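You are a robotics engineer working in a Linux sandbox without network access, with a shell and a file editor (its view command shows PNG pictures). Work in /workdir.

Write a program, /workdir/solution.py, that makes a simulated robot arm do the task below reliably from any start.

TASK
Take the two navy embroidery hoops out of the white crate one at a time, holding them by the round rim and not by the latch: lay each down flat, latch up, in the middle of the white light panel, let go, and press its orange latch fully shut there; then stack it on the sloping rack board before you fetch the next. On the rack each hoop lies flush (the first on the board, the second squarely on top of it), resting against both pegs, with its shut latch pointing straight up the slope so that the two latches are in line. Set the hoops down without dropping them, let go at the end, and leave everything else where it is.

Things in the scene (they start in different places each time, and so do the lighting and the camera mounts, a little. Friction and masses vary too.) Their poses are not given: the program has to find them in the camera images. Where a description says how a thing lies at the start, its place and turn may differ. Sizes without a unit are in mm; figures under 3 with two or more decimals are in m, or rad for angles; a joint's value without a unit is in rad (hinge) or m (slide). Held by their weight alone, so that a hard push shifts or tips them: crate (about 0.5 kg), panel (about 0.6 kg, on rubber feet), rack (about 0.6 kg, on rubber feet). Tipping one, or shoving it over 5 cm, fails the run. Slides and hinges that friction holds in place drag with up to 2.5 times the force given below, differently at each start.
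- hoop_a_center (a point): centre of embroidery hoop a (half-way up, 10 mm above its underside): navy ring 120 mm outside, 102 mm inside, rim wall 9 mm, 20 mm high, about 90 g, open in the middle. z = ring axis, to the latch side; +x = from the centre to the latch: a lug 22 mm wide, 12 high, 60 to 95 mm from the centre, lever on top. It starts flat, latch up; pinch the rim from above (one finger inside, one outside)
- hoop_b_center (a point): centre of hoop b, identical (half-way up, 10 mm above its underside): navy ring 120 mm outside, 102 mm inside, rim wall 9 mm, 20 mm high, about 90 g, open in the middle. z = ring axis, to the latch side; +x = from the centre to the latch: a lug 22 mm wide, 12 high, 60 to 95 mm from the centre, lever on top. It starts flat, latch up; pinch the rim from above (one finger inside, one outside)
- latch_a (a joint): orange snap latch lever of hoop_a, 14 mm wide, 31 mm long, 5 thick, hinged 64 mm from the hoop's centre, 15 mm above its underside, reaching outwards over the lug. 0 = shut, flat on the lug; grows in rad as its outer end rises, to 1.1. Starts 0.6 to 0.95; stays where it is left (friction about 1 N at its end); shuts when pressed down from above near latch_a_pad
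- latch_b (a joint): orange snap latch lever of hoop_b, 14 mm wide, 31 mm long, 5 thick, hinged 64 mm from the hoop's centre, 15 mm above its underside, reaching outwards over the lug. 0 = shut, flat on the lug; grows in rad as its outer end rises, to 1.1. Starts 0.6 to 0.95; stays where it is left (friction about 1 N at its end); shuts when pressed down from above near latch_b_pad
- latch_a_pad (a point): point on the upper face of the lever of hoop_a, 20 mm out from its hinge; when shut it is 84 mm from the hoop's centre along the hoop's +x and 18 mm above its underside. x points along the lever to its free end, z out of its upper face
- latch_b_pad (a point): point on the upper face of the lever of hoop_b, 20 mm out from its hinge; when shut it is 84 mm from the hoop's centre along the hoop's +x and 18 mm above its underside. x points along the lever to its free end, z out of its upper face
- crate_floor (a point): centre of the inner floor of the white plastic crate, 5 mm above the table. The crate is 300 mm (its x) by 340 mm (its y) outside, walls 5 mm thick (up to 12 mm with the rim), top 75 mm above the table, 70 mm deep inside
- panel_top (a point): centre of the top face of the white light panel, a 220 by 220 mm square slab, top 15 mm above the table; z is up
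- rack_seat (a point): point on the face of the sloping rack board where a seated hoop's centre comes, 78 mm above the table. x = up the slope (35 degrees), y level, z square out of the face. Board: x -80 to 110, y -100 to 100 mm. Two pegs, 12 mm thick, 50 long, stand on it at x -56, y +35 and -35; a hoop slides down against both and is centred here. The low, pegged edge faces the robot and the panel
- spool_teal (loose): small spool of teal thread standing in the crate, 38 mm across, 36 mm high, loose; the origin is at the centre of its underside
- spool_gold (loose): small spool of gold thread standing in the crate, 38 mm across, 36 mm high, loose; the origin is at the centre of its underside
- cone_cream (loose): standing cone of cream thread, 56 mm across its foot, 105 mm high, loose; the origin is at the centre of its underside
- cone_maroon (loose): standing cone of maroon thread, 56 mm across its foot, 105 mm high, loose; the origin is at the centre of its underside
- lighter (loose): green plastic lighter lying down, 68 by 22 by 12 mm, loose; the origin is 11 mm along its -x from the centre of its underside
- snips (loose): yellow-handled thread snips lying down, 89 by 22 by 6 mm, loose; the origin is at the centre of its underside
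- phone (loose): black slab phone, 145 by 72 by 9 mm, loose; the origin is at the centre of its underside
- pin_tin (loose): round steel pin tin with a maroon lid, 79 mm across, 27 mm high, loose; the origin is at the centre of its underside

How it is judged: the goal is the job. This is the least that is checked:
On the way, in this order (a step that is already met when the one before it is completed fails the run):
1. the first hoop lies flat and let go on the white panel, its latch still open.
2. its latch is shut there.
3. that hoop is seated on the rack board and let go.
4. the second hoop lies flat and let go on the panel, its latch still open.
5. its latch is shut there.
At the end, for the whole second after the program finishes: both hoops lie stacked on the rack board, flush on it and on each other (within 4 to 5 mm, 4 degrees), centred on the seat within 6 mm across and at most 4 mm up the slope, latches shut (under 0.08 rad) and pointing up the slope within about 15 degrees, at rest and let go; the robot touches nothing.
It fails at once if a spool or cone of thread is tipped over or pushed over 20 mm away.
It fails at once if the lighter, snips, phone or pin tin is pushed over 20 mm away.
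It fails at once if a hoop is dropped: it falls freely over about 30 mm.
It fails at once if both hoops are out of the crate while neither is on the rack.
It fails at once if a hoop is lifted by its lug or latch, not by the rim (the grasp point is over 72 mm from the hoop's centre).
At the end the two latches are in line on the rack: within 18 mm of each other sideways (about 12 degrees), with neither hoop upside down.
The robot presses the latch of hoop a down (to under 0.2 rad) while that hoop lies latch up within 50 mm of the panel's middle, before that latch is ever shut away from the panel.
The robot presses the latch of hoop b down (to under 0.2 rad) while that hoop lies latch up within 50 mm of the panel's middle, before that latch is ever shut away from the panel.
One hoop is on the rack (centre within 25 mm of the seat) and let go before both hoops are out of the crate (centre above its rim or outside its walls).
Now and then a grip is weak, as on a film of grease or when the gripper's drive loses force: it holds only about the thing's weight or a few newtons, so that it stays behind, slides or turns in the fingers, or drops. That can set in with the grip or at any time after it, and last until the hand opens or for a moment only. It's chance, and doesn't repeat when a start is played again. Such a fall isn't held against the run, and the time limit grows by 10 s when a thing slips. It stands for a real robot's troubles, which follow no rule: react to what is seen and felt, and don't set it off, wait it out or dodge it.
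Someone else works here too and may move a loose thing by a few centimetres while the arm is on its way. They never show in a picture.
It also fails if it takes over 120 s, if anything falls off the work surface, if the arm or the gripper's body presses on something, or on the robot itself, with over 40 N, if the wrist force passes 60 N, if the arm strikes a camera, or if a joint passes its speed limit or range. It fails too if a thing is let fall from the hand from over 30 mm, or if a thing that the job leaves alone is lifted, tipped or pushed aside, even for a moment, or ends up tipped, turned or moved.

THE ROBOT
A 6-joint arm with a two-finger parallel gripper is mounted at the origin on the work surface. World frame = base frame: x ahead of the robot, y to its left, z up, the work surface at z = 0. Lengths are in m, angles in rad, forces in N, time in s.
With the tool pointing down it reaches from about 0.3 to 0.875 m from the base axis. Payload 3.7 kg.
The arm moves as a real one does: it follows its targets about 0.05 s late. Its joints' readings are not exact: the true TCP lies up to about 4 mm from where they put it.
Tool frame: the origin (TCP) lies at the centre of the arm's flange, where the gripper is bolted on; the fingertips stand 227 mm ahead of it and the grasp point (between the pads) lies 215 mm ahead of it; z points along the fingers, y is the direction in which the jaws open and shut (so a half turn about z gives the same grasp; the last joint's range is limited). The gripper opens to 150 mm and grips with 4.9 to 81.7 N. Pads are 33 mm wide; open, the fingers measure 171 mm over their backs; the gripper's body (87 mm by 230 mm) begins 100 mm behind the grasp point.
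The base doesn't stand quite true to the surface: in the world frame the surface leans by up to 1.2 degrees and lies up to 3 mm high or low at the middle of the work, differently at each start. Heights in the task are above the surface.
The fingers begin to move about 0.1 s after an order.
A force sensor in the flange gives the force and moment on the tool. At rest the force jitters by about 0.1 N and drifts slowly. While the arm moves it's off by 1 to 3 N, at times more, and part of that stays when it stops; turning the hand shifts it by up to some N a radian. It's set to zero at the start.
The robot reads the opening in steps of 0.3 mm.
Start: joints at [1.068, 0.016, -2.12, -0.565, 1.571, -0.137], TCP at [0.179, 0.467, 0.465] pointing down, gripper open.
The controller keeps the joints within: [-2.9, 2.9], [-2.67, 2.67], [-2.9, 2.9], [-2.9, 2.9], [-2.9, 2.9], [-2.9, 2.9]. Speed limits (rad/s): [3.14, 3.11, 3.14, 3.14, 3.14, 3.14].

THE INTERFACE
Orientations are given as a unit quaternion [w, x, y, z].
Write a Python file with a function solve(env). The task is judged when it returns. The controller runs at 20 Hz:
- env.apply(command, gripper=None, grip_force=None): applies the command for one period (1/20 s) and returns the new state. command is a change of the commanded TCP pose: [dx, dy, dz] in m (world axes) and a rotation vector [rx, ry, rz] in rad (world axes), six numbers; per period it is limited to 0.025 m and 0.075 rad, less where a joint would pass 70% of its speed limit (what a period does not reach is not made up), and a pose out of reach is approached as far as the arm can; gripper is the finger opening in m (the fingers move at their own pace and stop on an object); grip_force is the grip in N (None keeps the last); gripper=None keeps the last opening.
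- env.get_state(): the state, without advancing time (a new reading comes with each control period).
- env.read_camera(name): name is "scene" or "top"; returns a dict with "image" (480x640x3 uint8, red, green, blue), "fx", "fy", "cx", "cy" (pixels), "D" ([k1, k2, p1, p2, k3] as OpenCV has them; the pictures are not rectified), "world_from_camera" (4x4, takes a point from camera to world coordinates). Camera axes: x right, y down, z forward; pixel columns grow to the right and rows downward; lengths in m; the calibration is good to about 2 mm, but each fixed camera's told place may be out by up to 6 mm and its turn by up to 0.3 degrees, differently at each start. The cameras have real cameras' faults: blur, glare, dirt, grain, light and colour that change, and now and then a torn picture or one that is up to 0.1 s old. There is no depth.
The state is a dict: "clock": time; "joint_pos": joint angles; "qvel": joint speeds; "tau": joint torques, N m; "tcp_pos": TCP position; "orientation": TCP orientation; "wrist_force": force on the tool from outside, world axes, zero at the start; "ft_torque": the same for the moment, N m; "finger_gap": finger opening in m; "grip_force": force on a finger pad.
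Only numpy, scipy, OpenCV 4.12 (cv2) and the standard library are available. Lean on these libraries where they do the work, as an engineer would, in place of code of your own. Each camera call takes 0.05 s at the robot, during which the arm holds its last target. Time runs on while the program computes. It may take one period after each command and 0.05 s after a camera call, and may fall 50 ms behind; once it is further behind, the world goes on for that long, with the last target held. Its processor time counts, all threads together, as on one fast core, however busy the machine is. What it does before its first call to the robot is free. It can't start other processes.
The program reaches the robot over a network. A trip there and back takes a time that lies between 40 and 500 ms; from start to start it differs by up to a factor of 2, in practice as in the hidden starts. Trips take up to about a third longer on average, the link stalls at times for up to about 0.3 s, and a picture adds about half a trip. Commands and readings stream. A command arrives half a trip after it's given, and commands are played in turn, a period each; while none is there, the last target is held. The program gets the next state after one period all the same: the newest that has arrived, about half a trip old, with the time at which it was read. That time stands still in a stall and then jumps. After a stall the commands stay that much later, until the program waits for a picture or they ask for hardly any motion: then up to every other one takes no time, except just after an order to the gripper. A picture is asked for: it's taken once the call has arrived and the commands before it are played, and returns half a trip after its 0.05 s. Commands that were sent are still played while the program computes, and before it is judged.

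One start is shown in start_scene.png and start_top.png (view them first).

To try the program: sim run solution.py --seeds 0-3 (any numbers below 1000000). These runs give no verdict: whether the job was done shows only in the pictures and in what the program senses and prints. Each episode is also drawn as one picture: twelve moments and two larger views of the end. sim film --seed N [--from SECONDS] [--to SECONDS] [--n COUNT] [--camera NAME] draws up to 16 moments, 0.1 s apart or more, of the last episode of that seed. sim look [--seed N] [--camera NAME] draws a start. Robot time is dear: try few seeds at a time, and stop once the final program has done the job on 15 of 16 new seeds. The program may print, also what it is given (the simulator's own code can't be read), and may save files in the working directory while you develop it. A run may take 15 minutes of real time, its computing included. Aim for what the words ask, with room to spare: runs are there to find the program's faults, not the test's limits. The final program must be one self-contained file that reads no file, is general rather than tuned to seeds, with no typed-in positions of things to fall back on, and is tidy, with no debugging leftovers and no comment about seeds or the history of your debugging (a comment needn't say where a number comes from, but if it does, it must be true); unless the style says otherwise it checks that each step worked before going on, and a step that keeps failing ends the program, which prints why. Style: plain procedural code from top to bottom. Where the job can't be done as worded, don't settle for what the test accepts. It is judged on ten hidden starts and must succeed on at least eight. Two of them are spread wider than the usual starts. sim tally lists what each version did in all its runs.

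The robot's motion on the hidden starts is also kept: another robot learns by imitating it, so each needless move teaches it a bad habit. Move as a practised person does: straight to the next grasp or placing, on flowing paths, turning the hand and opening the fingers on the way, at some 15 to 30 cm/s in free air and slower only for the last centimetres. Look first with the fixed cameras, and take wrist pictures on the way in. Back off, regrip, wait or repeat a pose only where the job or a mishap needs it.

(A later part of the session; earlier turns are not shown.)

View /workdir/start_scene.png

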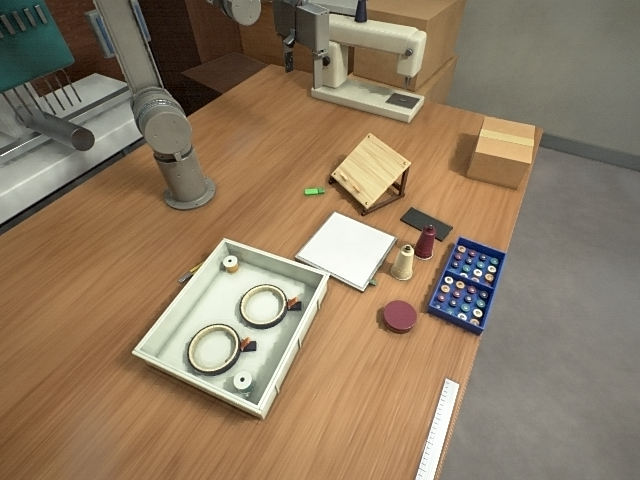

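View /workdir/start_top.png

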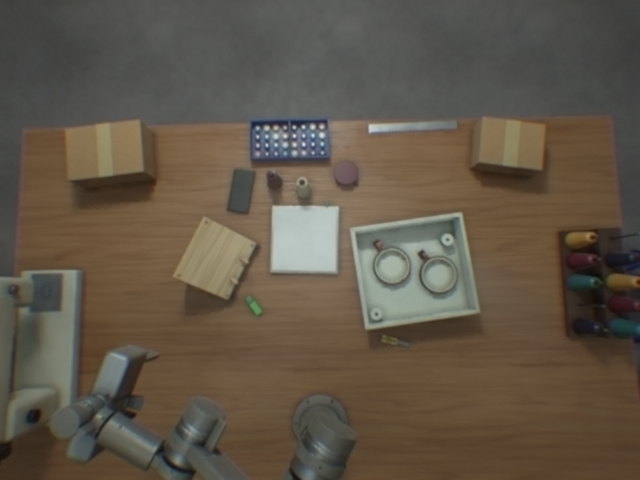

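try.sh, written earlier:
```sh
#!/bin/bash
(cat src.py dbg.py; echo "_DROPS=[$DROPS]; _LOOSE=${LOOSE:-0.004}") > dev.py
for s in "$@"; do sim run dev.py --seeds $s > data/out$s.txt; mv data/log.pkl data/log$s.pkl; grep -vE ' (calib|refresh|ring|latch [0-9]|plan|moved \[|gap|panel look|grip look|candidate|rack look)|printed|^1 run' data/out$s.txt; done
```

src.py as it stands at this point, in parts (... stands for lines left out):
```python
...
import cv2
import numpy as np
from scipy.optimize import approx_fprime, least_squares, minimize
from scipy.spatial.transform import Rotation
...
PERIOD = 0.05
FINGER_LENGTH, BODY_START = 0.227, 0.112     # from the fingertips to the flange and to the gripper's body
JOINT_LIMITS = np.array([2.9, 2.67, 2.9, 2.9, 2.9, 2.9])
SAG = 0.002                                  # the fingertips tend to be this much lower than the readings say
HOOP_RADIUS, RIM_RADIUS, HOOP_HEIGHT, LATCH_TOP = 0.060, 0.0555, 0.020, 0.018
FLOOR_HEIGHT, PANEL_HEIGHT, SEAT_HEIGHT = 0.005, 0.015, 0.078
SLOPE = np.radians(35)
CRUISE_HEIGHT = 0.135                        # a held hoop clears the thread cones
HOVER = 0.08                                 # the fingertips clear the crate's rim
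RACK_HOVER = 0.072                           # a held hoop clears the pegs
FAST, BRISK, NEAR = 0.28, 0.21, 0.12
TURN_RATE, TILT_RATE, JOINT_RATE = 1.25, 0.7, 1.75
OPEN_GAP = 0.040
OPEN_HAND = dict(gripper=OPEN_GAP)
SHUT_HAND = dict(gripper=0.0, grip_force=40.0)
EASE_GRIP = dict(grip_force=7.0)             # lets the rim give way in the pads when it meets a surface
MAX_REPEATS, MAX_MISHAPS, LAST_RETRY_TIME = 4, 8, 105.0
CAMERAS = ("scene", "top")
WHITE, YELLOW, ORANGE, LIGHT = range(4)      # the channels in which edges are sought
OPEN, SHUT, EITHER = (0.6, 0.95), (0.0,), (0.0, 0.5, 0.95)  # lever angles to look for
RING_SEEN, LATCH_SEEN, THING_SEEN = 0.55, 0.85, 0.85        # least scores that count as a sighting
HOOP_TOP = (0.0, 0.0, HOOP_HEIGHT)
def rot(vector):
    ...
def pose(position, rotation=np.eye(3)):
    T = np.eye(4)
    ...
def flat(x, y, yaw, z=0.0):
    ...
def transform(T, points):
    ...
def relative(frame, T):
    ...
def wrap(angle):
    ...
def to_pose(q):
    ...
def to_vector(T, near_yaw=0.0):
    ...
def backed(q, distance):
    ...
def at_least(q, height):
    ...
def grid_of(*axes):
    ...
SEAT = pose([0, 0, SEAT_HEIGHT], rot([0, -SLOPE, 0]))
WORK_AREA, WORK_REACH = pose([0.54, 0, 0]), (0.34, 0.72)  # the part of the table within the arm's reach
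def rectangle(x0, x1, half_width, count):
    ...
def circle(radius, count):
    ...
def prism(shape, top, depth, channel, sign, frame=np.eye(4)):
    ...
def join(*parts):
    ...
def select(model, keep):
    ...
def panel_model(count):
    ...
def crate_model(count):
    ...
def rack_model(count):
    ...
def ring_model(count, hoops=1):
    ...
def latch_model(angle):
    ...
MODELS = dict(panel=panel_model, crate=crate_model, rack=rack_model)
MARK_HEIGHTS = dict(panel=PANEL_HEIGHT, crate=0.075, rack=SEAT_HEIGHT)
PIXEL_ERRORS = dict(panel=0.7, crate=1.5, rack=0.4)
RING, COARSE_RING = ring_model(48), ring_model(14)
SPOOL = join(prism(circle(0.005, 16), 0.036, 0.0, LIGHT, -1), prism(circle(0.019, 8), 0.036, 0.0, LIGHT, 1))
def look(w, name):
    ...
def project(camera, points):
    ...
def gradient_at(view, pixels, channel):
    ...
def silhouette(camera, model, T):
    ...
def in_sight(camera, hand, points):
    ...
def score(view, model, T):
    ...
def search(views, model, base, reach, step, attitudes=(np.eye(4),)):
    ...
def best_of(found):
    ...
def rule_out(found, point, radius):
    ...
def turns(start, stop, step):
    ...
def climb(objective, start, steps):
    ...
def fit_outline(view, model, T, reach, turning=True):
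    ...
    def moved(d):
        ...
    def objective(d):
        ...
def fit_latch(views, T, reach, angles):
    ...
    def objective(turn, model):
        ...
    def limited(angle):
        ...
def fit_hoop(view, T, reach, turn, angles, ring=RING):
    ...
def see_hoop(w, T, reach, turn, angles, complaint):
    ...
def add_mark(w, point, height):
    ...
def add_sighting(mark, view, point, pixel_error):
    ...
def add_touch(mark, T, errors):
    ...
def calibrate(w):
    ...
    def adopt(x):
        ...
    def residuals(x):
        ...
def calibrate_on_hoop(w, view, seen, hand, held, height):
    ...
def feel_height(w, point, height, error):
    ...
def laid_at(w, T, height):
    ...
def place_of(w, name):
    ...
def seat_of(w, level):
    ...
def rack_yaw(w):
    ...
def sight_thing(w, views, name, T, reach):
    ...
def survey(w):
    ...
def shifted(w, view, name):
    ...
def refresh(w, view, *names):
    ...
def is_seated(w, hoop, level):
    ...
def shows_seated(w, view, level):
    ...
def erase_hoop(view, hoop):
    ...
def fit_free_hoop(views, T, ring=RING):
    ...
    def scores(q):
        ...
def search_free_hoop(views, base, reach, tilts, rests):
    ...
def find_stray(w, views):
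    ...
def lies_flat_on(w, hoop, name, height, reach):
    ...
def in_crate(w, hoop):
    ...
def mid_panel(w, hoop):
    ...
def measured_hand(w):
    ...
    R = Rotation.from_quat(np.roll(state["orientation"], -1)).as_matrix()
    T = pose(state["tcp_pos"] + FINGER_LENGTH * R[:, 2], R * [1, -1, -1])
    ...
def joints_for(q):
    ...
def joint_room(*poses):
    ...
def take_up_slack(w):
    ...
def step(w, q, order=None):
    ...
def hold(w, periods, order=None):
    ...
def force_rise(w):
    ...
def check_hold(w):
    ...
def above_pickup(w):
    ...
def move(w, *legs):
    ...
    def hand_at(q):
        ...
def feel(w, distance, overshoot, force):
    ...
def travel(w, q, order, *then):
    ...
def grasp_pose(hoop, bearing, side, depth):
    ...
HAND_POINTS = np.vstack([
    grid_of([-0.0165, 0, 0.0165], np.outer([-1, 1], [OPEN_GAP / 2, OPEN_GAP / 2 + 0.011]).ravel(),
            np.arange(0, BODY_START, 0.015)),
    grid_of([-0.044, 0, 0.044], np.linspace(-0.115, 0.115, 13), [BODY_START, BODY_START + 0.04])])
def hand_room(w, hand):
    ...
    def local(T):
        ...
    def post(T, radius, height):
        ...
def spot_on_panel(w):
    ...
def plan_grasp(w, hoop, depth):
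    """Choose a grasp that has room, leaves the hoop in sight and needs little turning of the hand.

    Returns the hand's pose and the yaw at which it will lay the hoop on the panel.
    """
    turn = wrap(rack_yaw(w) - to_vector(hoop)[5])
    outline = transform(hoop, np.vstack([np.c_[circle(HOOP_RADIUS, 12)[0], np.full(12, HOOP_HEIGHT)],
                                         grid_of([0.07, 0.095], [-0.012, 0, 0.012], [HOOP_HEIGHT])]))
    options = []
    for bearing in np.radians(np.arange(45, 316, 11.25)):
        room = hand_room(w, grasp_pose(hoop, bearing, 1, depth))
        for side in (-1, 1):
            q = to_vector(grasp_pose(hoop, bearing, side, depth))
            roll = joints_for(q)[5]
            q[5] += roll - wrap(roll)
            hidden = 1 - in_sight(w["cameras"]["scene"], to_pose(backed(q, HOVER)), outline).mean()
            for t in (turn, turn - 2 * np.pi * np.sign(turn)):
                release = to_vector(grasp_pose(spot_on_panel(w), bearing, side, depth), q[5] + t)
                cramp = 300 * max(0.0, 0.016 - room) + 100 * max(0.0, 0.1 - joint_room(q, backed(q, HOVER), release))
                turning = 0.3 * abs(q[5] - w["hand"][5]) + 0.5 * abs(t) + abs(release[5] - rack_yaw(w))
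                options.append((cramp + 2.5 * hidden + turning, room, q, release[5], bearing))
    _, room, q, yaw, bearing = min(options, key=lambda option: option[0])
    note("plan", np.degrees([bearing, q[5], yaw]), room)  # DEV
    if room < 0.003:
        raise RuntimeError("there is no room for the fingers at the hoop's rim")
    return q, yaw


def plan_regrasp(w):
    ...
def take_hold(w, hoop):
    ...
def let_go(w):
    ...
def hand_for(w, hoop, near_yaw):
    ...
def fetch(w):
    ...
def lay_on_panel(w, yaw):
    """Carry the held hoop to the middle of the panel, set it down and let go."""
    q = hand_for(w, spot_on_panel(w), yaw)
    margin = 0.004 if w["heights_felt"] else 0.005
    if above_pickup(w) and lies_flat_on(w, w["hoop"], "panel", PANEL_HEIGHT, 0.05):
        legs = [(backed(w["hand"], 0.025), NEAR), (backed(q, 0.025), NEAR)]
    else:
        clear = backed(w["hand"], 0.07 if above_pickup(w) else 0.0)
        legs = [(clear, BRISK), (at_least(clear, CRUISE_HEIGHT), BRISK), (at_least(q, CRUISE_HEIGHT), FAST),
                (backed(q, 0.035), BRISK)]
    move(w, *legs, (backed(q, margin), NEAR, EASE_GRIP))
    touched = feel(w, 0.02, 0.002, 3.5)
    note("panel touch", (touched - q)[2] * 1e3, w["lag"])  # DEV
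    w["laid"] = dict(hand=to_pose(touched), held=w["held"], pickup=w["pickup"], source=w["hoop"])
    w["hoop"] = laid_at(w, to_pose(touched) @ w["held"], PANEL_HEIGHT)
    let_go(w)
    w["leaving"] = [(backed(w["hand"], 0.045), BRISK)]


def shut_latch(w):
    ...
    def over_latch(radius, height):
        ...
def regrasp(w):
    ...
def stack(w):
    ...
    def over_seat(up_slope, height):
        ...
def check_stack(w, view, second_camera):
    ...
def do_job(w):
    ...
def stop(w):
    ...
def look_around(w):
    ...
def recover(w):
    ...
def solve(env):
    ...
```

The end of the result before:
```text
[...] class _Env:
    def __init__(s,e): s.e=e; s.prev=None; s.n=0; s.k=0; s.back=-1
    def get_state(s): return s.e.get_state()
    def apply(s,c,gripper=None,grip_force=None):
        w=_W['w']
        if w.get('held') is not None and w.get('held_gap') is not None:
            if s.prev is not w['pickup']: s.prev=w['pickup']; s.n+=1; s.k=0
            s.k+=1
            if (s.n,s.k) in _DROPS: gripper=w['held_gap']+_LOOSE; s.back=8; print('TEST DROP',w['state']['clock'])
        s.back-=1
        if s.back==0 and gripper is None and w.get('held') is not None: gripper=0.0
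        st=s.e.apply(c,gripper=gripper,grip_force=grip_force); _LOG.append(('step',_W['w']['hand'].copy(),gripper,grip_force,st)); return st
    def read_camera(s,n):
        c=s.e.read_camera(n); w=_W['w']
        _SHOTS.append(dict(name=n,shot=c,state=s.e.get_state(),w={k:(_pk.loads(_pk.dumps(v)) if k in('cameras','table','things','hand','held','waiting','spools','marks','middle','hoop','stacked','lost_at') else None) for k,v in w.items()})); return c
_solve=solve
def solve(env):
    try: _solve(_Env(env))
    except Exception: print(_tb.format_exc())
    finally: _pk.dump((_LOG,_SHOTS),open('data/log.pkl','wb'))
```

```bash
cd /workdir && sed -n 1000,1142p src.py
```

View /workdir/pics/film_36_10.png

```text
    if np.linalg.norm(change[:2]) > 0.009:
        raise RuntimeError("the hoop has moved in the fingers")
    refresh(w, view, "rack")
    hoop = calibrate_on_hoop(w, view, hoop, hand, w["held"], None)
    w["held"][0, 3] = relative(hand, hoop)[0, 3]
    if abs(change[5]) > 0.12:
        w["held"] = w["held"] @ flat(0, 0, change[5])

    base, margin = level * HOOP_HEIGHT, 0.0025 if level else 0.004
    move(w, (over_seat(0.012, RACK_HOVER - 0.006), 0.15), (over_seat(0.009, base + 0.03), 0.15),
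         (over_seat(0.0055, base + margin), NEAR, EASE_GRIP))
    touched = feel(w, 0.018, 0.0014, 3.0)
    w["hoop"] = to_pose(touched) @ w["held"]
    note("rack touch", to_vector(relative(seat_of(w, level), w["hoop"])) * [1e3, 1e3, 1e3, 57, 57, 57], w["lag"])  # DEV
    let_go(w)
    if level == 0:
        add_touch(w["things"]["rack"][0], w["hoop"], (1.0, 1.0, 0.0007))
        calibrate(w)
    w["leaving"] = [(backed(w["hand"], 0.07), BRISK)]


def check_stack(w, view, second_camera):
    """See that the hoop last stacked is seated; if it is not, it becomes the hoop being worked on again."""
    level, w["unchecked"] = w["stacked"] - 1, False
    if shows_seated(w, view, level) or shows_seated(w, look(w, second_camera), level):
        return
    if w["hoop"] is not None:
        w["waiting"].insert(0, relative(place_of(w, "crate"), w["hoop"]))
    w["hoop"], w["pressed"], w["stacked"] = seat_of(w, level), True, level
    raise RuntimeError("the hoop is not seated on the rack")


def do_job(w):
    """Work on from whatever state the job is in."""
    while w["stacked"] < 2:
        if w["hoop"] is None:
            w["hoop"], w["pressed"] = place_of(w, "crate") @ w["waiting"].pop(0), False
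        if not mid_panel(w, w["hoop"]) or abs(wrap(to_vector(w["hoop"])[5] - rack_yaw(w))) > 1.0:
            lay_on_panel(w, fetch(w))
        if not w["pressed"]:
            shut_latch(w)
        regrasp(w)
        stack(w)
        w["hoop"], w["unchecked"] = None, True
        w["stacked"] += 1
    if w["unchecked"]:
        travel(w, backed(w["hand"], 0.11), None)
        view = look(w, "scene")
        refresh(w, view, "rack")
        check_stack(w, view, "scene")


# ---------------------------------------------------------------- mishaps

def stop(w):
    """Brake, and wait until the readings have caught up."""
    velocity = w["sent"][-1] - w["sent"][-2]
    if np.linalg.norm(force_rise(w)) < 8:
        for share in (0.7, 0.4, 0.15):
            step(w, w["hand"] + share * velocity)
    hold(w, round(w["lag"]) + 2)
    take_up_slack(w)


def look_around(w):
    """Swing aside, out of both cameras' way, and find the hoop wherever it has come to rest."""
    bearing = min(np.arctan2(w["hand"][1], w["hand"][0]) + 0.9, 1.4)
    aside = np.r_[0.36 * np.cos(bearing), 0.36 * np.sin(bearing), 0.23, 0, 0, w["hand"][5]]
    roll = joints_for(aside)[5]
    aside[5] += roll - np.clip(roll, -2, 2)
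    move(w, (at_least(w["hand"], 0.18), BRISK), (aside, FAST))
    views = [look(w, name) for name in CAMERAS]
    refresh(w, views[0], *MODELS)
    return find_stray(w, views)


def recover(w):
    """Put down what is still in the hand, and find the hoop again."""
    if w["hoop"] is None:  # both are stacked
        stop(w)
        return
    if w["hand"][2] < 0.2:  # not yet swung aside
        w["lost_at"] = measured_hand(w)[:3] if w["held"] is not None else w["hoop"][:3, 3]
    stop(w)
    w["leaving"], w["laid"], w["held_gap"] = [], None, None
    if w["held"] is not None and w["state"]["finger_gap"] > 0.005:
        if not above_pickup(w):
            lay_on_panel(w, rack_yaw(w) - to_vector(w["held"], rack_yaw(w) - w["hand"][5])[5])
            return
        rise = relative(to_pose(w["pickup"]), to_pose(w["hand"]))[2, 3]
        move(w, (backed(w["pickup"], min(rise, 0.02)), NEAR, EASE_GRIP), (backed(w["pickup"], 0.001), 0.06))
    let_go(w)
    if w["hand"][2] < 0.2:
        move(w, (backed(w["hand"], max(0.095 - w["hand"][2], 0.07 if np.hypot(*w["hand"][3:5]) > 0.1 else 0)), BRISK))

    # Most often the hoop still lies flat about where it was last known to be.
    if w["hoop"][2, 2] > 0.995:
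        hoop, angle = fit_hoop(look(w, "scene"), w["hoop"], 0.05, np.pi, EITHER)
        if angle is not None or (hoop is not None and np.linalg.norm((hoop - w["hoop"])[:3, 3]) < 0.012):
            w["hoop"] = hoop
            return
    w["hoop"] = look_around(w)
    if w["pressed"] and is_seated(w, w["hoop"], w["stacked"]):
        w["hoop"] = None
        w["stacked"] += 1


def solve(env):
    state = env.get_state()
    w = dict(env=env, state=state, readings=[state], fresh=True, lag=7.0, grip=0.0, leaving=[],
             cameras={}, things={}, table=pose([0, 0, SAG]), heights_felt=False,
             hoop=None, held=None, laid=None, pressed=False, stacked=0, unchecked=False)
    w["hand"] = measured_hand(w)
    w["sent"] = [w["hand"]] * 2
    expose(w)  # DEV

    for _ in range(3):
        try:
            if survey(w) < 2.8:  # otherwise the cameras disagree, as when a picture is torn
                break
        except RuntimeError as trouble:
            print(trouble)
    if "spools" not in w:
        print("giving up: the scene cannot be made out")
        return

    mishaps = []
    while True:
        try:
            if mishaps:
                recover(w)
            do_job(w)
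            print("done: both hoops are stacked on the rack with their latches shut")
            return
        except RuntimeError as mishap:
            print(f"at {w['state']['clock']:.1f} s: {mishap}")
            mishaps.append(str(mishap))
        if mishaps.count(mishaps[-1]) >= MAX_REPEATS or len(mishaps) >= MAX_MISHAPS:
            print(f"giving up, as this keeps happening: {mishaps[-1]}")
            return
        if w["state"]["clock"] > LAST_RETRY_TIME:
            print("giving up, as there is no time left to put that right")
            return
```

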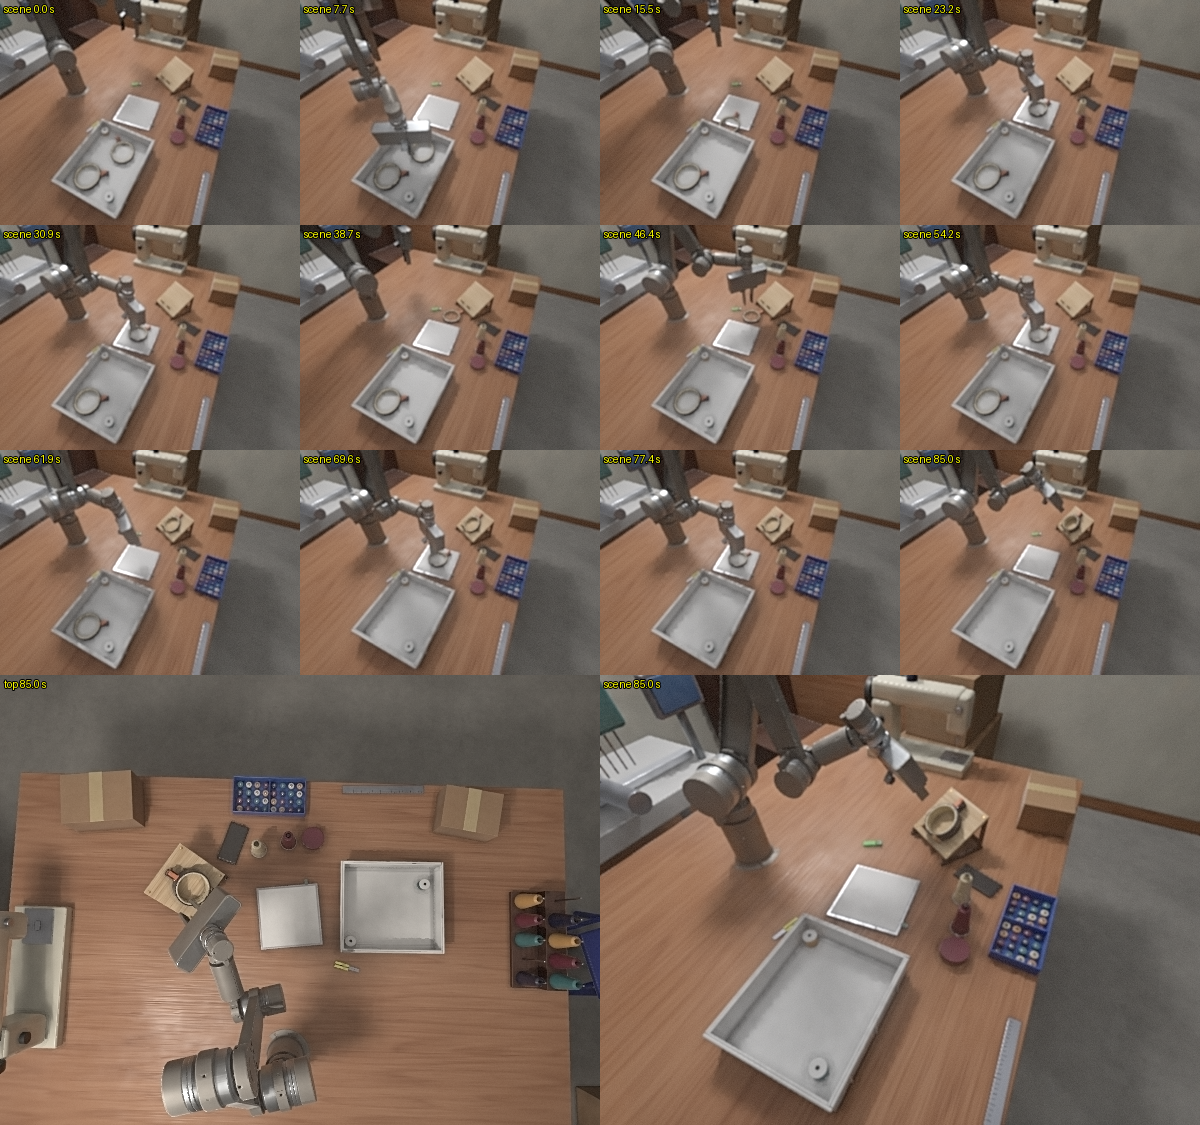

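```bash
cd /workdir && python3 - <<'E'
s=open('src.py').read()
s=s.replace('''    margin = 0.004 if w["heights_felt"] else 0.005
    if above_pickup(w) and lies_flat_on(w, w["hoop"], "panel", PANEL_HEIGHT, 0.05):
''','''    from_panel = lies_flat_on(w, w["hoop"], "panel", PANEL_HEIGHT, 0.05)
    margin = 0.004 if w["heights_felt"] else 0.005
    if not (from_panel or in_crate(w, w["hoop"])):  # the height at which it was gripped is only roughly known
        margin = 0.010
    if from_panel and above_pickup(w):
''')
s=s.replace("touched = feel(w, 0.02, 0.002, 3.5)","touched = feel(w, margin + 0.015, 0.002, 3.5)")
s=s.replace("room, q, release[5], bearing))","room, q, release[5]))").replace("_, room, q, yaw, bearing = min","_, room, q, yaw = min").replace('np.degrees([bearing, q[5], yaw])','np.degrees([q[5], yaw])')
open('src.py','w').write(s)
E
./try.sh 12 14 15
```

```text
seed 12: ran (54.07 s, 1.26 s of it while the program computed)
  peaks (forces smoothed over 0.04 s; joint_speed as a share of its limit): {'wrist_N': 18.53, 'joint_speed': 0.51}
     11.27 panel touch -0.224 7.404
     15.98 press 2.315 6.718
     15.98 depth 6.234
    at 18.4 s: the grip has gone weak
     28.02 rack touch [ 6.59 -0.11 -1.76 -0.02 -0.13  0.  ] 6.216
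     32.32 stack 0 -0.806 1.313 -0.000 0.746
     39.17 panel touch 0.464 10.027
     43.59 press 0.117 6.835
     50.88 rack touch [ 6.53 -0.07 -0.96 -0.02 -0.12  0.  ] 7.017
     52.54 stack 1 -0.575 1.461 0.000 1.030
    done: both hoops are stacked on the rack with their latches shut
seed 12 drawn, picture: /workdir/pics/film_37_12.png
seed 14: ran (55.39 s, 1.27 s of it while the program computed)
  peaks (forces smoothed over 0.04 s; joint_speed as a share of its limit): {'wrist_N': 19.47, 'joint_speed': 0.39}
     11.54 panel touch -2.076 7.772
     17.55 press -1.750 7.006
     17.55 depth 7.775
    at 20.2 s: the grip has gone weak
     29.83 rack touch [ 6.54 -0.13 -0.38 -0.03 -0.12  0.01] 6.478
     33.97 stack 0 0.188 1.898 0.000 -2.343
     40.77 panel touch -0.841 7.466
     45.40 press -0.082 7.000
     52.22 rack touch [ 6.5  -0.09 -0.73 -0.02 -0.11  0.  ] 7.000
     53.86 stack 1 0.481 1.724 0.000 -1.287
    done: both hoops are stacked on the rack with their latches shut
seed 14 drawn, picture: /workdir/pics/film_38_14.png
seed 15: ran (45.23 s, 1.13 s of it while the program computed)
  peaks (forces smoothed over 0.04 s; joint_speed as a share of its limit): {'wrist_N': 23.71, 'joint_speed': 0.58}
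     11.13 panel touch 0.256 7.000
     16.07 press -1.957 4.678
     16.07 depth 9.375
     22.30 rack touch [ 6.56 -0.09  1.57 -0.03 -0.11  0.01] 5.000
     26.21 stack 0 0.602 2.518 -0.000 -1.282
     32.05 panel touch 1.341 6.000
     36.20 press -0.342 4.807
     42.26 rack touch [ 6.79 -0.14  0.63 -0.05 -0.15  0.02] 5.000
     43.76 stack 1 1.064 2.370 0.000 1.398
    done: both hoops are stacked on the rack with their latches shut
seed 15 drawn, picture: /workdir/pics/film_39_15.png
```

```bash
cd /workdir && cat tr.py; python3 - <<'E'
import pickle, numpy as np
np.set_printoptions(precision=1,suppress=True,linewidth=200)
for s,t0,t1 in((12,17.0,23.0),(14,18.8,24.5)):
    L,_=pickle.load(open(f'data/log{s}.pkl','rb'))
    print('seed',s)
    for e in L:
        if e[0]=='step' and t0<e[4]['clock']<t1:
            st=e[4]; print('%.2f'%st['clock'], 'cmdz %.1f'%(e[1][2]*1e3),'z %.1f'%((st['tcp_pos'][2]-.227)*1e3), e[2],e[3],'gap %.1f'%(st['finger_gap']*1e3),'gf %.1f'%st['grip_force'],np.array(st['wrist_force']))
E
```

```text
import pickle,sys,numpy as np
import src as S
from scipy.spatial.transform import Rotation
np.set_printoptions(precision=1,suppress=True,linewidth=200)
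L,SH=pickle.load(open('data/log%s.pkl'%sys.argv[1],'rb'))
R=[(float(a),float(b)) for a,b in zip(sys.argv[2::2],sys.argv[3::2])]
for e in L:
    if e[0]!='step': continue
    _,q,g,f,s=e
    if any(a<=s['clock']<=b for a,b in R):
        tip=s['tcp_pos']+.227*Rotation.from_quat(np.roll(s['orientation'],-1)).as_matrix()[:,2]
        print('%.2f'%s['clock'],q[:3]*1e3,tip*1e3,'F',s['wrist_force'],'M',s['ft_torque']*10,'gap %.1f %.1f'%(s['finger_gap']*1e3,s['grip_force']),g or '',f or '')
seed 12
17.02 cmdz 43.2 z 61.2 None None gap 40.0 gf 0.0 [-0.8  0.4  0.6]
17.07 cmdz 37.6 z 61.4 None None gap 40.0 gf 0.0 [-2.1  0.1  0.3]
17.12 cmdz 32.5 z 60.9 None None gap 40.0 gf 0.0 [-1.5 -0.3  0.7]
17.19 cmdz 28.4 z 58.6 None None gap 40.0 gf 0.0 [-0.5  0.2  0.3]
17.24 cmdz 25.4 z 55.7 None None gap 40.0 gf 0.0 [-1.9  0.9  1. ]
17.27 cmdz 23.5 z 53.2 None None gap 40.0 gf 0.0 [-1.2 -0.9  0.4]
17.33 cmdz 22.5 z 47.2 None None gap 40.0 gf 0.0 [-1.4  0.8  0.7]
17.38 cmdz 22.2 z 42.3 None None gap 40.0 gf 0.0 [-0.8  0.8  1. ]
17.43 cmdz 22.2 z 35.5 0.0 40.0 gap 40.0 gf 0.0 [-1.4 -0.3  0.4]
17.47 cmdz 22.2 z 32.0 None None gap 40.0 gf 0.0 [-1.5  0.1 -0. ]
17.50 cmdz 22.2 z 28.9 None None gap 40.0 gf 0.0 [-1.  -0.1 -0.6]
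17.56 cmdz 22.2 z 25.1 None None gap 40.0 gf 0.0 [-0.8  0.1 -0.1]
17.62 cmdz 22.2 z 23.0 None None gap 40.0 gf 0.0 [-0.8  0.3 -0.1]
17.69 cmdz 22.2 z 22.9 None None gap 40.0 gf 0.0 [-1.  -0.4  0.7]
17.74 cmdz 22.2 z 23.0 None None gap 40.0 gf 0.0 [-1.  -0.3  0.5]
17.78 cmdz 22.2 z 23.0 None None gap 40.0 gf 0.0 [-1.1  0.   0.6]
18.31 cmdz 22.2 z 23.1 None None gap 8.8 gf 2.8 [-0.6  0.2  0.2]
18.35 cmdz 22.2 z 23.1 None None gap 8.8 gf 2.5 [-0.4 -0.1  0.1]
18.42 cmdz 22.4 z 23.1 None None gap 8.8 gf 2.4 [-0.5  0.   0.1]
18.47 cmdz 22.5 z 23.1 None None gap 8.8 gf 2.4 [-0.6  0.   0.4]
18.52 cmdz 22.6 z 23.1 None None gap 8.8 gf 2.4 [-0.4 -0.   0.3]
18.55 cmdz 22.6 z 23.1 None None gap 8.8 gf 2.4 [-0.8 -0.1  0.2]
18.60 cmdz 22.6 z 23.1 None None gap 8.8 gf 2.4 [-0.6 -0.1  0.3]
18.66 cmdz 22.6 z 23.1 None None gap 8.8 gf 2.4 [-0.4  0.1  0.3]
18.71 cmdz 22.6 z 23.1 None None gap 8.8 gf 2.4 [-0.5 -0.   0.2]
18.75 cmdz 22.6 z 23.1 None None gap 8.8 gf 2.4 [-0.8  0.1  0.3]
18.82 cmdz 22.6 z 23.1 None None gap 8.8 gf 2.4 [-0.5 -0.   0.4]
18.86 cmdz 22.6 z 23.1 None None gap 8.8 gf 2.4 [-0.5 -0.1  0.3]
18.92 cmdz 22.6 z 23.1 None None gap 8.8 gf 2.4 [-0.3 -0.2  0.5]
18.96 cmdz 22.6 z 23.1 None None gap 8.8 gf 2.4 [-0.6 -0.   0.4]
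19.01 cmdz 22.6 z 23.1 None None gap 8.8 gf 2.4 [-0.2  0.   0.6]
19.05 cmdz 22.6 z 23.0 None 7.0 gap 8.8 gf 2.4 [-0.4 -0.   0.6]
19.11 cmdz 22.6 z 23.0 None None gap 8.8 gf 2.4 [-0.3 -0.1  0.6]
19.15 cmdz 22.7 z 23.0 None None gap 8.8 gf 2.4 [-0.4  0.2  0.2]
19.22 cmdz 22.9 z 23.1 None None gap 8.8 gf 2.4 [-0.4  0.4  0.2]
19.26 cmdz 23.2 z 23.1 None None gap 8.8 gf 2.4 [-0.5  0.2  0.2]
19.30 cmdz 23.5 z 23.2 None None gap 8.8 gf 2.4 [-0.7  0.4  0.4]
19.34 cmdz 23.8 z 23.2 None None gap 8.5 gf 6.9 [-1.   0.9  0.3]
19.41 cmdz 24.0 z 23.2 None None gap 8.5 gf 6.9 [-0.9  0.8  0.3]
19.46 cmdz 24.1 z 23.3 None None gap 8.5 gf 6.9 [-0.8  0.7  0.1]
19.48 cmdz 24.1 z 23.4 0.04 None gap 8.5 gf 6.9 [-0.8  0.7 -0.1]
19.56 cmdz 24.1 z 23.8 None None gap 8.5 gf 6.8 [-1.3  0.2 -0.4]
19.61 cmdz 24.1 z 24.1 None None gap 8.5 gf 6.8 [-1.2  0.5 -0.4]
19.65 cmdz 24.1 z 24.3 None None gap 8.5 gf 6.8 [-0.9 -0.1 -0.4]
19.72 cmdz 24.1 z 24.7 None None gap 8.5 gf 6.8 [-0.7  0.1 -0.6]
19.77 cmdz 24.3 z 24.8 None None gap 8.5 gf 6.9 [-0.4  0.1 -0.7]
19.82 cmdz 25.2 z 24.8 None None gap 8.5 gf 6.8 [-0.3  0.2 -0.7]
19.87 cmdz 27.5 z 24.8 None None gap 8.5 gf 6.8 [-0.5  0.4 -0.7]
19.91 cmdz 31.7 z 24.8 None None gap 11.6 gf 0.0 [-0.4  0.3 -0.2]
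19.97 cmdz 38.0 z 24.8 None None gap 19.5 gf 0.0 [-0.6  0.4  0.1]
20.02 cmdz 46.2 z 24.9 None None gap 27.8 gf 0.0 [-0.7  0.4 -0.3]
20.06 cmdz 55.7 z 25.0 None None gap 34.5 gf 0.0 [-0.8  0.5 -0. ]
20.11 cmdz 65.7 z 25.5 None None gap 38.1 gf 0.0 [-0.9  0.5 -0.4]
20.17 cmdz 74.9 z 27.5 None None gap 39.3 gf 0.0 [-0.5  0.3 -0.8]
20.22 cmdz 82.6 z 31.3 None None gap 39.6 gf 0.0 [ 0.3  0.2 -1. ]
20.27 cmdz 88.4 z 37.6 None None gap 40.0 gf 0.0 [ 0.3 -0.7 -0.4]
20.27 cmdz 92.1 z 38.8 None None gap 40.0 gf 0.0 [-0.2 -0.5 -0.8]
20.32 cmdz 94.1 z 47.5 None None gap 40.0 gf 0.0 [-0.8  0.1 -1.4]
20.42 cmdz 94.8 z 66.8 None None gap 40.0 gf 0.0 [-1.3  0.2 -0.3]
21.01 cmdz 95.0 z 95.6 0.04 None gap 40.0 gf 0.0 [-0.8  0.2 -0.1]
21.06 cmdz 94.8 z 95.6 None None gap 40.0 gf 0.0 [-0.8  0.  -0.2]
21.11 cmdz 93.9 z 95.6 None None gap 40.0 gf 0.0 [-0.8 -0.1 -0.2]
21.17 cmdz 91.6 z 95.5 None None gap 40.0 gf 0.0 [-0.9 -0.2 -0.2]
21.21 cmdz 87.4 z 95.5 None None gap 40.0 gf 0.0 [-0.7 -0.1 -0.2]
21.27 cmdz 81.5 z 95.5 None None gap 40.0 gf 0.0 [-0.6 -0.1  0. ]
21.31 cmdz 74.2 z 95.3 None None gap 40.0 gf 0.0 [-0.8  0.3  0.2]
21.35 cmdz 66.3 z 94.9 None None gap 40.0 gf 0.0 [-0.4  0.3  0.7]
21.40 cmdz 58.6 z 94.0 None None gap 40.0 gf 0.0 [-0.9  0.6  1. ]
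21.47 cmdz 51.5 z 91.0 None None gap 40.0 gf 0.0 [-0.3 -0.1  1.8]
21.52 cmdz 45.1 z 86.2 None None gap 40.0 gf 0.0 [-0.6  0.4  1.3]
21.56 cmdz 39.2 z 80.6 None None gap 40.0 gf 0.0 [-1.5 -0.1  0.3]
21.61 cmdz 33.8 z 72.5 None None gap 40.0 gf 0.0 [-1.2 -1.   0.7]
21.67 cmdz 29.4 z 62.4 None None gap 40.0 gf 0.0 [-0.8 -1.1  1.1]
21.72 cmdz 26.0 z 54.1 None None gap 40.0 gf 0.0 [-1.5 -0.1  0.5]
21.76 cmdz 23.8 z 47.9 None None gap 40.0 gf 0.0 [-1.7 -0.3 -0.8]
21.81 cmdz 22.7 z 41.4 None None gap 40.0 gf 0.0 [-1.  -0.2  0.6]
21.87 cmdz 22.2 z 34.8 None None gap 40.0 gf 0.0 [-0.4 -0.2 -0. ]
21.91 cmdz 22.1 z 30.7 0.0 40.0 gap 40.0 gf 0.0 [-0.2  0.6 -0.3]
21.97 cmdz 22.1 z 26.0 None None gap 40.0 gf 0.0 [-0.6  1.4  0.6]
22.00 cmdz 22.1 z 24.1 None None gap 40.0 gf 0.0 [-1.6  0.5  0.7]
22.04 cmdz 22.1 z 22.7 None None gap 40.0 gf 0.0 [-0.7  0.1 -0.5]
22.11 cmdz 22.1 z 22.4 None None gap 40.0 gf 0.0 [-0.7  0.9 -0.1]
22.15 cmdz 22.1 z 22.6 None None gap 40.0 gf 0.0 [-0.5  0.3  0.7]
22.20 cmdz 22.1 z 22.8 None None gap 40.0 gf 0.0 [-1.   0.4  0.5]
22.27 cmdz 22.1 z 22.8 None None gap 40.0 gf 0.0 [-0.9  0.4  0.4]
22.83 cmdz 22.1 z 22.8 None None gap 7.9 gf 35.2 [-1.7 -0.   1.5]
22.89 cmdz 22.3 z 22.8 None None gap 7.9 gf 35.2 [-2.   0.4  1.7]
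22.92 cmdz 23.3 z 22.8 None None gap 7.9 gf 35.2 [-2.3  0.7  1.7]
22.98 cmdz 25.6 z 22.8 None None gap 7.9 gf 35.2 [-2.5  0.7  1.7]
seed 14
18.82 cmdz 24.5 z 55.5 None None gap 40.0 gf 0.0 [-1.3  0.3  0.6]
18.87 cmdz 22.7 z 51.5 None None gap 40.0 gf 0.0 [-0.4  0.2  0.6]
18.91 cmdz 21.7 z 47.2 None None gap 40.0 gf 0.0 [-0.1  0.3 -0.3]
18.97 cmdz 21.4 z 40.3 None None gap 40.0 gf 0.0 [-0.8 -0.6 -0.5]
19.01 cmdz 21.4 z 35.3 0.0 40.0 gap 40.0 gf 0.0 [-0.8  0.3 -0.4]
19.05 cmdz 21.4 z 31.0 None None gap 40.0 gf 0.0 [ 0.6  0.1 -0.9]
19.12 cmdz 21.4 z 25.7 None None gap 40.0 gf 0.0 [-0.2  0.5 -1. ]
19.18 cmdz 21.4 z 23.1 None None gap 40.0 gf 0.0 [-0.2 -0.3 -0.3]
19.22 cmdz 21.4 z 22.3 None None gap 40.0 gf 0.0 [-0.1  0.2 -0.6]
19.27 cmdz 21.4 z 22.2 None None gap 40.0 gf 0.0 [ 0.2  0.5 -0. ]
19.32 cmdz 21.4 z 22.3 None None gap 40.0 gf 0.0 [-0.1  0.4  0.3]
19.36 cmdz 21.4 z 22.3 None None gap 40.0 gf 0.0 [-0.   0.4  0.1]
19.89 cmdz 21.4 z 22.4 None None gap 8.2 gf 38.1 [-3.3  0.2  4.8]
19.96 cmdz 21.6 z 22.4 None None gap 8.2 gf 38.1 [-4.2 -0.1  6. ]
20.01 cmdz 22.5 z 22.3 None None gap 8.2 gf 38.1 [-4.6  0.1  6.5]
20.06 cmdz 24.8 z 22.3 None None gap 8.2 gf 18.3 [-0.3  1.5  1.2]
20.11 cmdz 29.0 z 22.3 None None gap 8.5 gf 10.0 [-0.1  0.3  1.3]
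20.16 cmdz 35.3 z 22.2 None None gap 8.5 gf 9.3 [-0.1  0.2  0.9]
20.21 cmdz 43.5 z 22.2 None None gap 8.5 gf 9.2 [-0.3  0.3  0.9]
20.23 cmdz 49.2 z 22.2 None None gap 8.5 gf 9.2 [ 0.2  0.2 -0. ]
20.27 cmdz 52.5 z 22.3 None None gap 8.5 gf 9.2 [-0.5  0.3 -0.1]
20.34 cmdz 53.7 z 23.0 None None gap 8.5 gf 9.2 [ 0.2 -0.2 -1.8]
20.38 cmdz 53.7 z 24.8 None None gap 8.5 gf 9.2 [-0.2  0.2 -1.8]
20.45 cmdz 53.7 z 31.3 None None gap 8.2 gf 9.2 [-0.   0.7 -3. ]
20.50 cmdz 53.7 z 39.0 None None gap 7.6 gf 40.3 [-0.2  0.5 -2.2]
20.56 cmdz 53.7 z 48.8 None None gap 7.6 gf 40.2 [ 0.6  0.  -0.4]
20.61 cmdz 53.7 z 54.6 None None gap 7.6 gf 40.2 [ 0.3 -0.3  0.6]
20.66 cmdz 53.7 z 57.0 None None gap 7.6 gf 40.2 [ 0.6  0.9 -0.3]
20.71 cmdz 53.7 z 56.6 None None gap 7.6 gf 40.3 [ 0.2  1.  -1.3]
20.77 cmdz 53.7 z 55.5 None None gap 7.6 gf 40.3 [-0.7  1.  -1.9]
20.81 cmdz 53.7 z 54.8 None None gap 7.6 gf 40.3 [-0.5  0.6 -1.8]
20.84 cmdz 53.7 z 54.4 None 7.0 gap 7.6 gf 40.3 [-0.2  0.5 -1.4]
20.92 cmdz 53.6 z 54.0 None None gap 7.6 gf 40.3 [-0.1  0.6 -1.1]
20.96 cmdz 53.1 z 53.9 None None gap 7.6 gf 40.3 [-0.2  0.6 -1.3]
21.02 cmdz 51.9 z 53.9 None None gap 7.6 gf 40.3 [ 0.   0.4 -0.8]
21.04 cmdz 49.8 z 53.9 None None gap 7.6 gf 40.3 [ 0.1  0.4 -0.9]
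21.08 cmdz 46.9 z 53.9 None None gap 7.6 gf 40.3 [-0.   0.4 -0.9]
21.16 cmdz 43.4 z 53.8 None None gap 8.5 gf 7.5 [-0.2  0.4 -1.1]
21.20 cmdz 39.8 z 53.7 None None gap 8.5 gf 7.5 [ 0.   0.6 -0.9]
21.27 cmdz 36.3 z 53.0 None None gap 8.5 gf 7.5 [-0.3  0.4 -0.9]
21.31 cmdz 33.1 z 52.3 None None gap 8.5 gf 7.5 [ 0.3  0.9 -0.3]
21.36 cmdz 30.3 z 50.7 None None gap 8.5 gf 7.5 [ 0.3  0.4 -0.3]
21.41 cmdz 27.9 z 48.0 None None gap 8.5 gf 7.5 [ 0.5  0.4 -1. ]
21.46 cmdz 26.0 z 44.4 None None gap 8.5 gf 7.5 [ 0.3  0.2 -1. ]
21.52 cmdz 24.6 z 39.6 None None gap 8.5 gf 7.5 [ 0.  -0.9 -1. ]
21.57 cmdz 23.8 z 35.6 None None gap 8.5 gf 7.5 [-0.1  0.2 -2.3]
21.61 cmdz 23.5 z 32.7 None None gap 8.2 gf 7.4 [ 0.1  1.5 -1.4]
21.65 cmdz 23.4 z 30.2 None None gap 8.2 gf 7.4 [-0.4  0.9 -1.2]
21.72 cmdz 23.4 z 27.1 0.04 None gap 8.2 gf 7.5 [-0.6  0.1  2.2]
21.76 cmdz 23.4 z 26.0 None None gap 8.5 gf 7.5 [-8.8 -0.1 13.9]
21.82 cmdz 23.4 z 25.0 None None gap 8.8 gf 7.5 [-7.7  0.4 14. ]
21.85 cmdz 23.4 z 24.6 None None gap 8.8 gf 7.5 [-8.   0.  13.9]
21.88 cmdz 23.4 z 24.4 None None gap 8.8 gf 7.5 [-8.3 -0.  14. ]
21.96 cmdz 23.6 z 24.3 None None gap 8.8 gf 7.4 [-5.4 -0.1 10.9]
22.01 cmdz 24.5 z 24.3 None None gap 8.8 gf 7.4 [-4.9  0.1  9.2]
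22.03 cmdz 26.8 z 24.3 None None gap 8.8 gf 7.4 [-4.9 -0.   9.3]
22.08 cmdz 31.0 z 24.3 None None gap 9.5 gf 0.2 [ 0.7 -0.5  0.1]
22.16 cmdz 37.3 z 24.1 None None gap 18.3 gf 0.0 [ 0.1 -0.3  0.1]
22.20 cmdz 45.5 z 24.0 None None gap 25.0 gf 0.0 [ 0.2  0.  -0.2]
22.25 cmdz 55.0 z 24.0 None None gap 33.5 gf 0.0 [ 0.  -0.   0.5]
22.32 cmdz 65.0 z 24.0 None None gap 38.4 gf 0.0 [ 0.3 -0.  -0.5]
22.36 cmdz 74.3 z 25.0 None None gap 39.3 gf 0.0 [ 0.  -0.2 -0.7]
22.41 cmdz 82.2 z 28.4 None None gap 39.6 gf 0.0 [-0.5  0.5 -1.6]
22.43 cmdz 88.1 z 31.1 None None gap 40.0 gf 0.0 [-1.1  1.2 -1.9]
22.48 cmdz 92.0 z 38.1 None None gap 40.0 gf 0.0 [-0.6  0.7 -1.6]
22.56 cmdz 94.0 z 52.2 None None gap 40.0 gf 0.0 [ 0.8  0.9 -1.6]
22.61 cmdz 94.8 z 63.1 None None gap 40.0 gf 0.0 [-0.1 -1.  -0.8]
23.19 cmdz 95.0 z 95.2 0.04 None gap 40.0 gf 0.0 [0.1 0.1 0.2]
23.24 cmdz 94.8 z 95.1 None None gap 40.0 gf 0.0 [ 0.2  0.1 -0.4]
23.31 cmdz 93.9 z 95.1 None None gap 40.0 gf 0.0 [-0.   0.1  0.1]
23.32 cmdz 91.6 z 95.1 None None gap 40.0 gf 0.0 [-0.2  0.1  0.2]
23.37 cmdz 87.5 z 95.1 None None gap 40.0 gf 0.0 [-0.1  0.2  0.3]
23.45 cmdz 81.5 z 95.1 None None gap 40.0 gf 0.0 [0.1 0.3 0.2]
23.49 cmdz 74.2 z 95.0 None None gap 40.0 gf 0.0 [-0.2  0.3  0.5]
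23.55 cmdz 66.2 z 94.4 None None gap 40.0 gf 0.0 [0.6 0.3 0.1]
23.60 cmdz 58.5 z 93.7 None None gap 40.0 gf 0.0 [0.6 0.1 0.2]
23.65 cmdz 51.3 z 91.6 None None gap 40.0 gf 0.0 [0.3 0.7 0.9]
23.70 cmdz 44.8 z 87.3 None None gap 40.0 gf 0.0 [0.9 0.3 0.4]
23.75 cmdz 38.8 z 80.7 None None gap 40.0 gf 0.0 [0.4 0.5 0.9]
23.81 cmdz 33.4 z 71.2 None None gap 40.0 gf 0.0 [-0.4  0.6  0.4]
23.84 cmdz 28.9 z 65.3 None None gap 40.0 gf 0.0 [-0.   0.7  0.4]
23.89 cmdz 25.4 z 56.7 None None gap 40.0 gf 0.0 [0.7 0.6 0.9]
23.93 cmdz 23.1 z 50.2 None None gap 40.0 gf 0.0 [-0.2  0.4 -0.8]
24.00 cmdz 21.9 z 41.2 None None gap 40.0 gf 0.0 [ 0.2  0.1 -0.8]
24.05 cmdz 21.5 z 35.4 None None gap 40.0 gf 0.0 [ 0.2  0.8 -0.5]
24.09 cmdz 21.4 z 31.1 0.0 40.0 gap 40.0 gf 0.0 [ 0.4  0.9 -1.1]
24.16 cmdz 21.4 z 25.9 None None gap 40.0 gf 0.0 [-1.3 -0.1 -1.9]
24.20 cmdz 21.4 z 24.1 None None gap 40.0 gf 0.0 [ 0.3  1.  -1. ]
24.25 cmdz 21.4 z 22.5 None None gap 40.0 gf 0.0 [ 0.1  0.7 -0.8]
24.29 cmdz 21.4 z 21.6 None None gap 40.0 gf 0.0 [-0.2  0.2 -0.9]
24.33 cmdz 21.4 z 21.4 None None gap 40.0 gf 0.0 [-0.6  0.  -0.4]
24.39 cmdz 21.4 z 21.5 None None gap 40.0 gf 0.0 [-0.8  0.2 -0.1]
24.45 cmdz 21.4 z 21.6 None None gap 40.0 gf 0.0 [-0.6  0.2 -0.5]
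```

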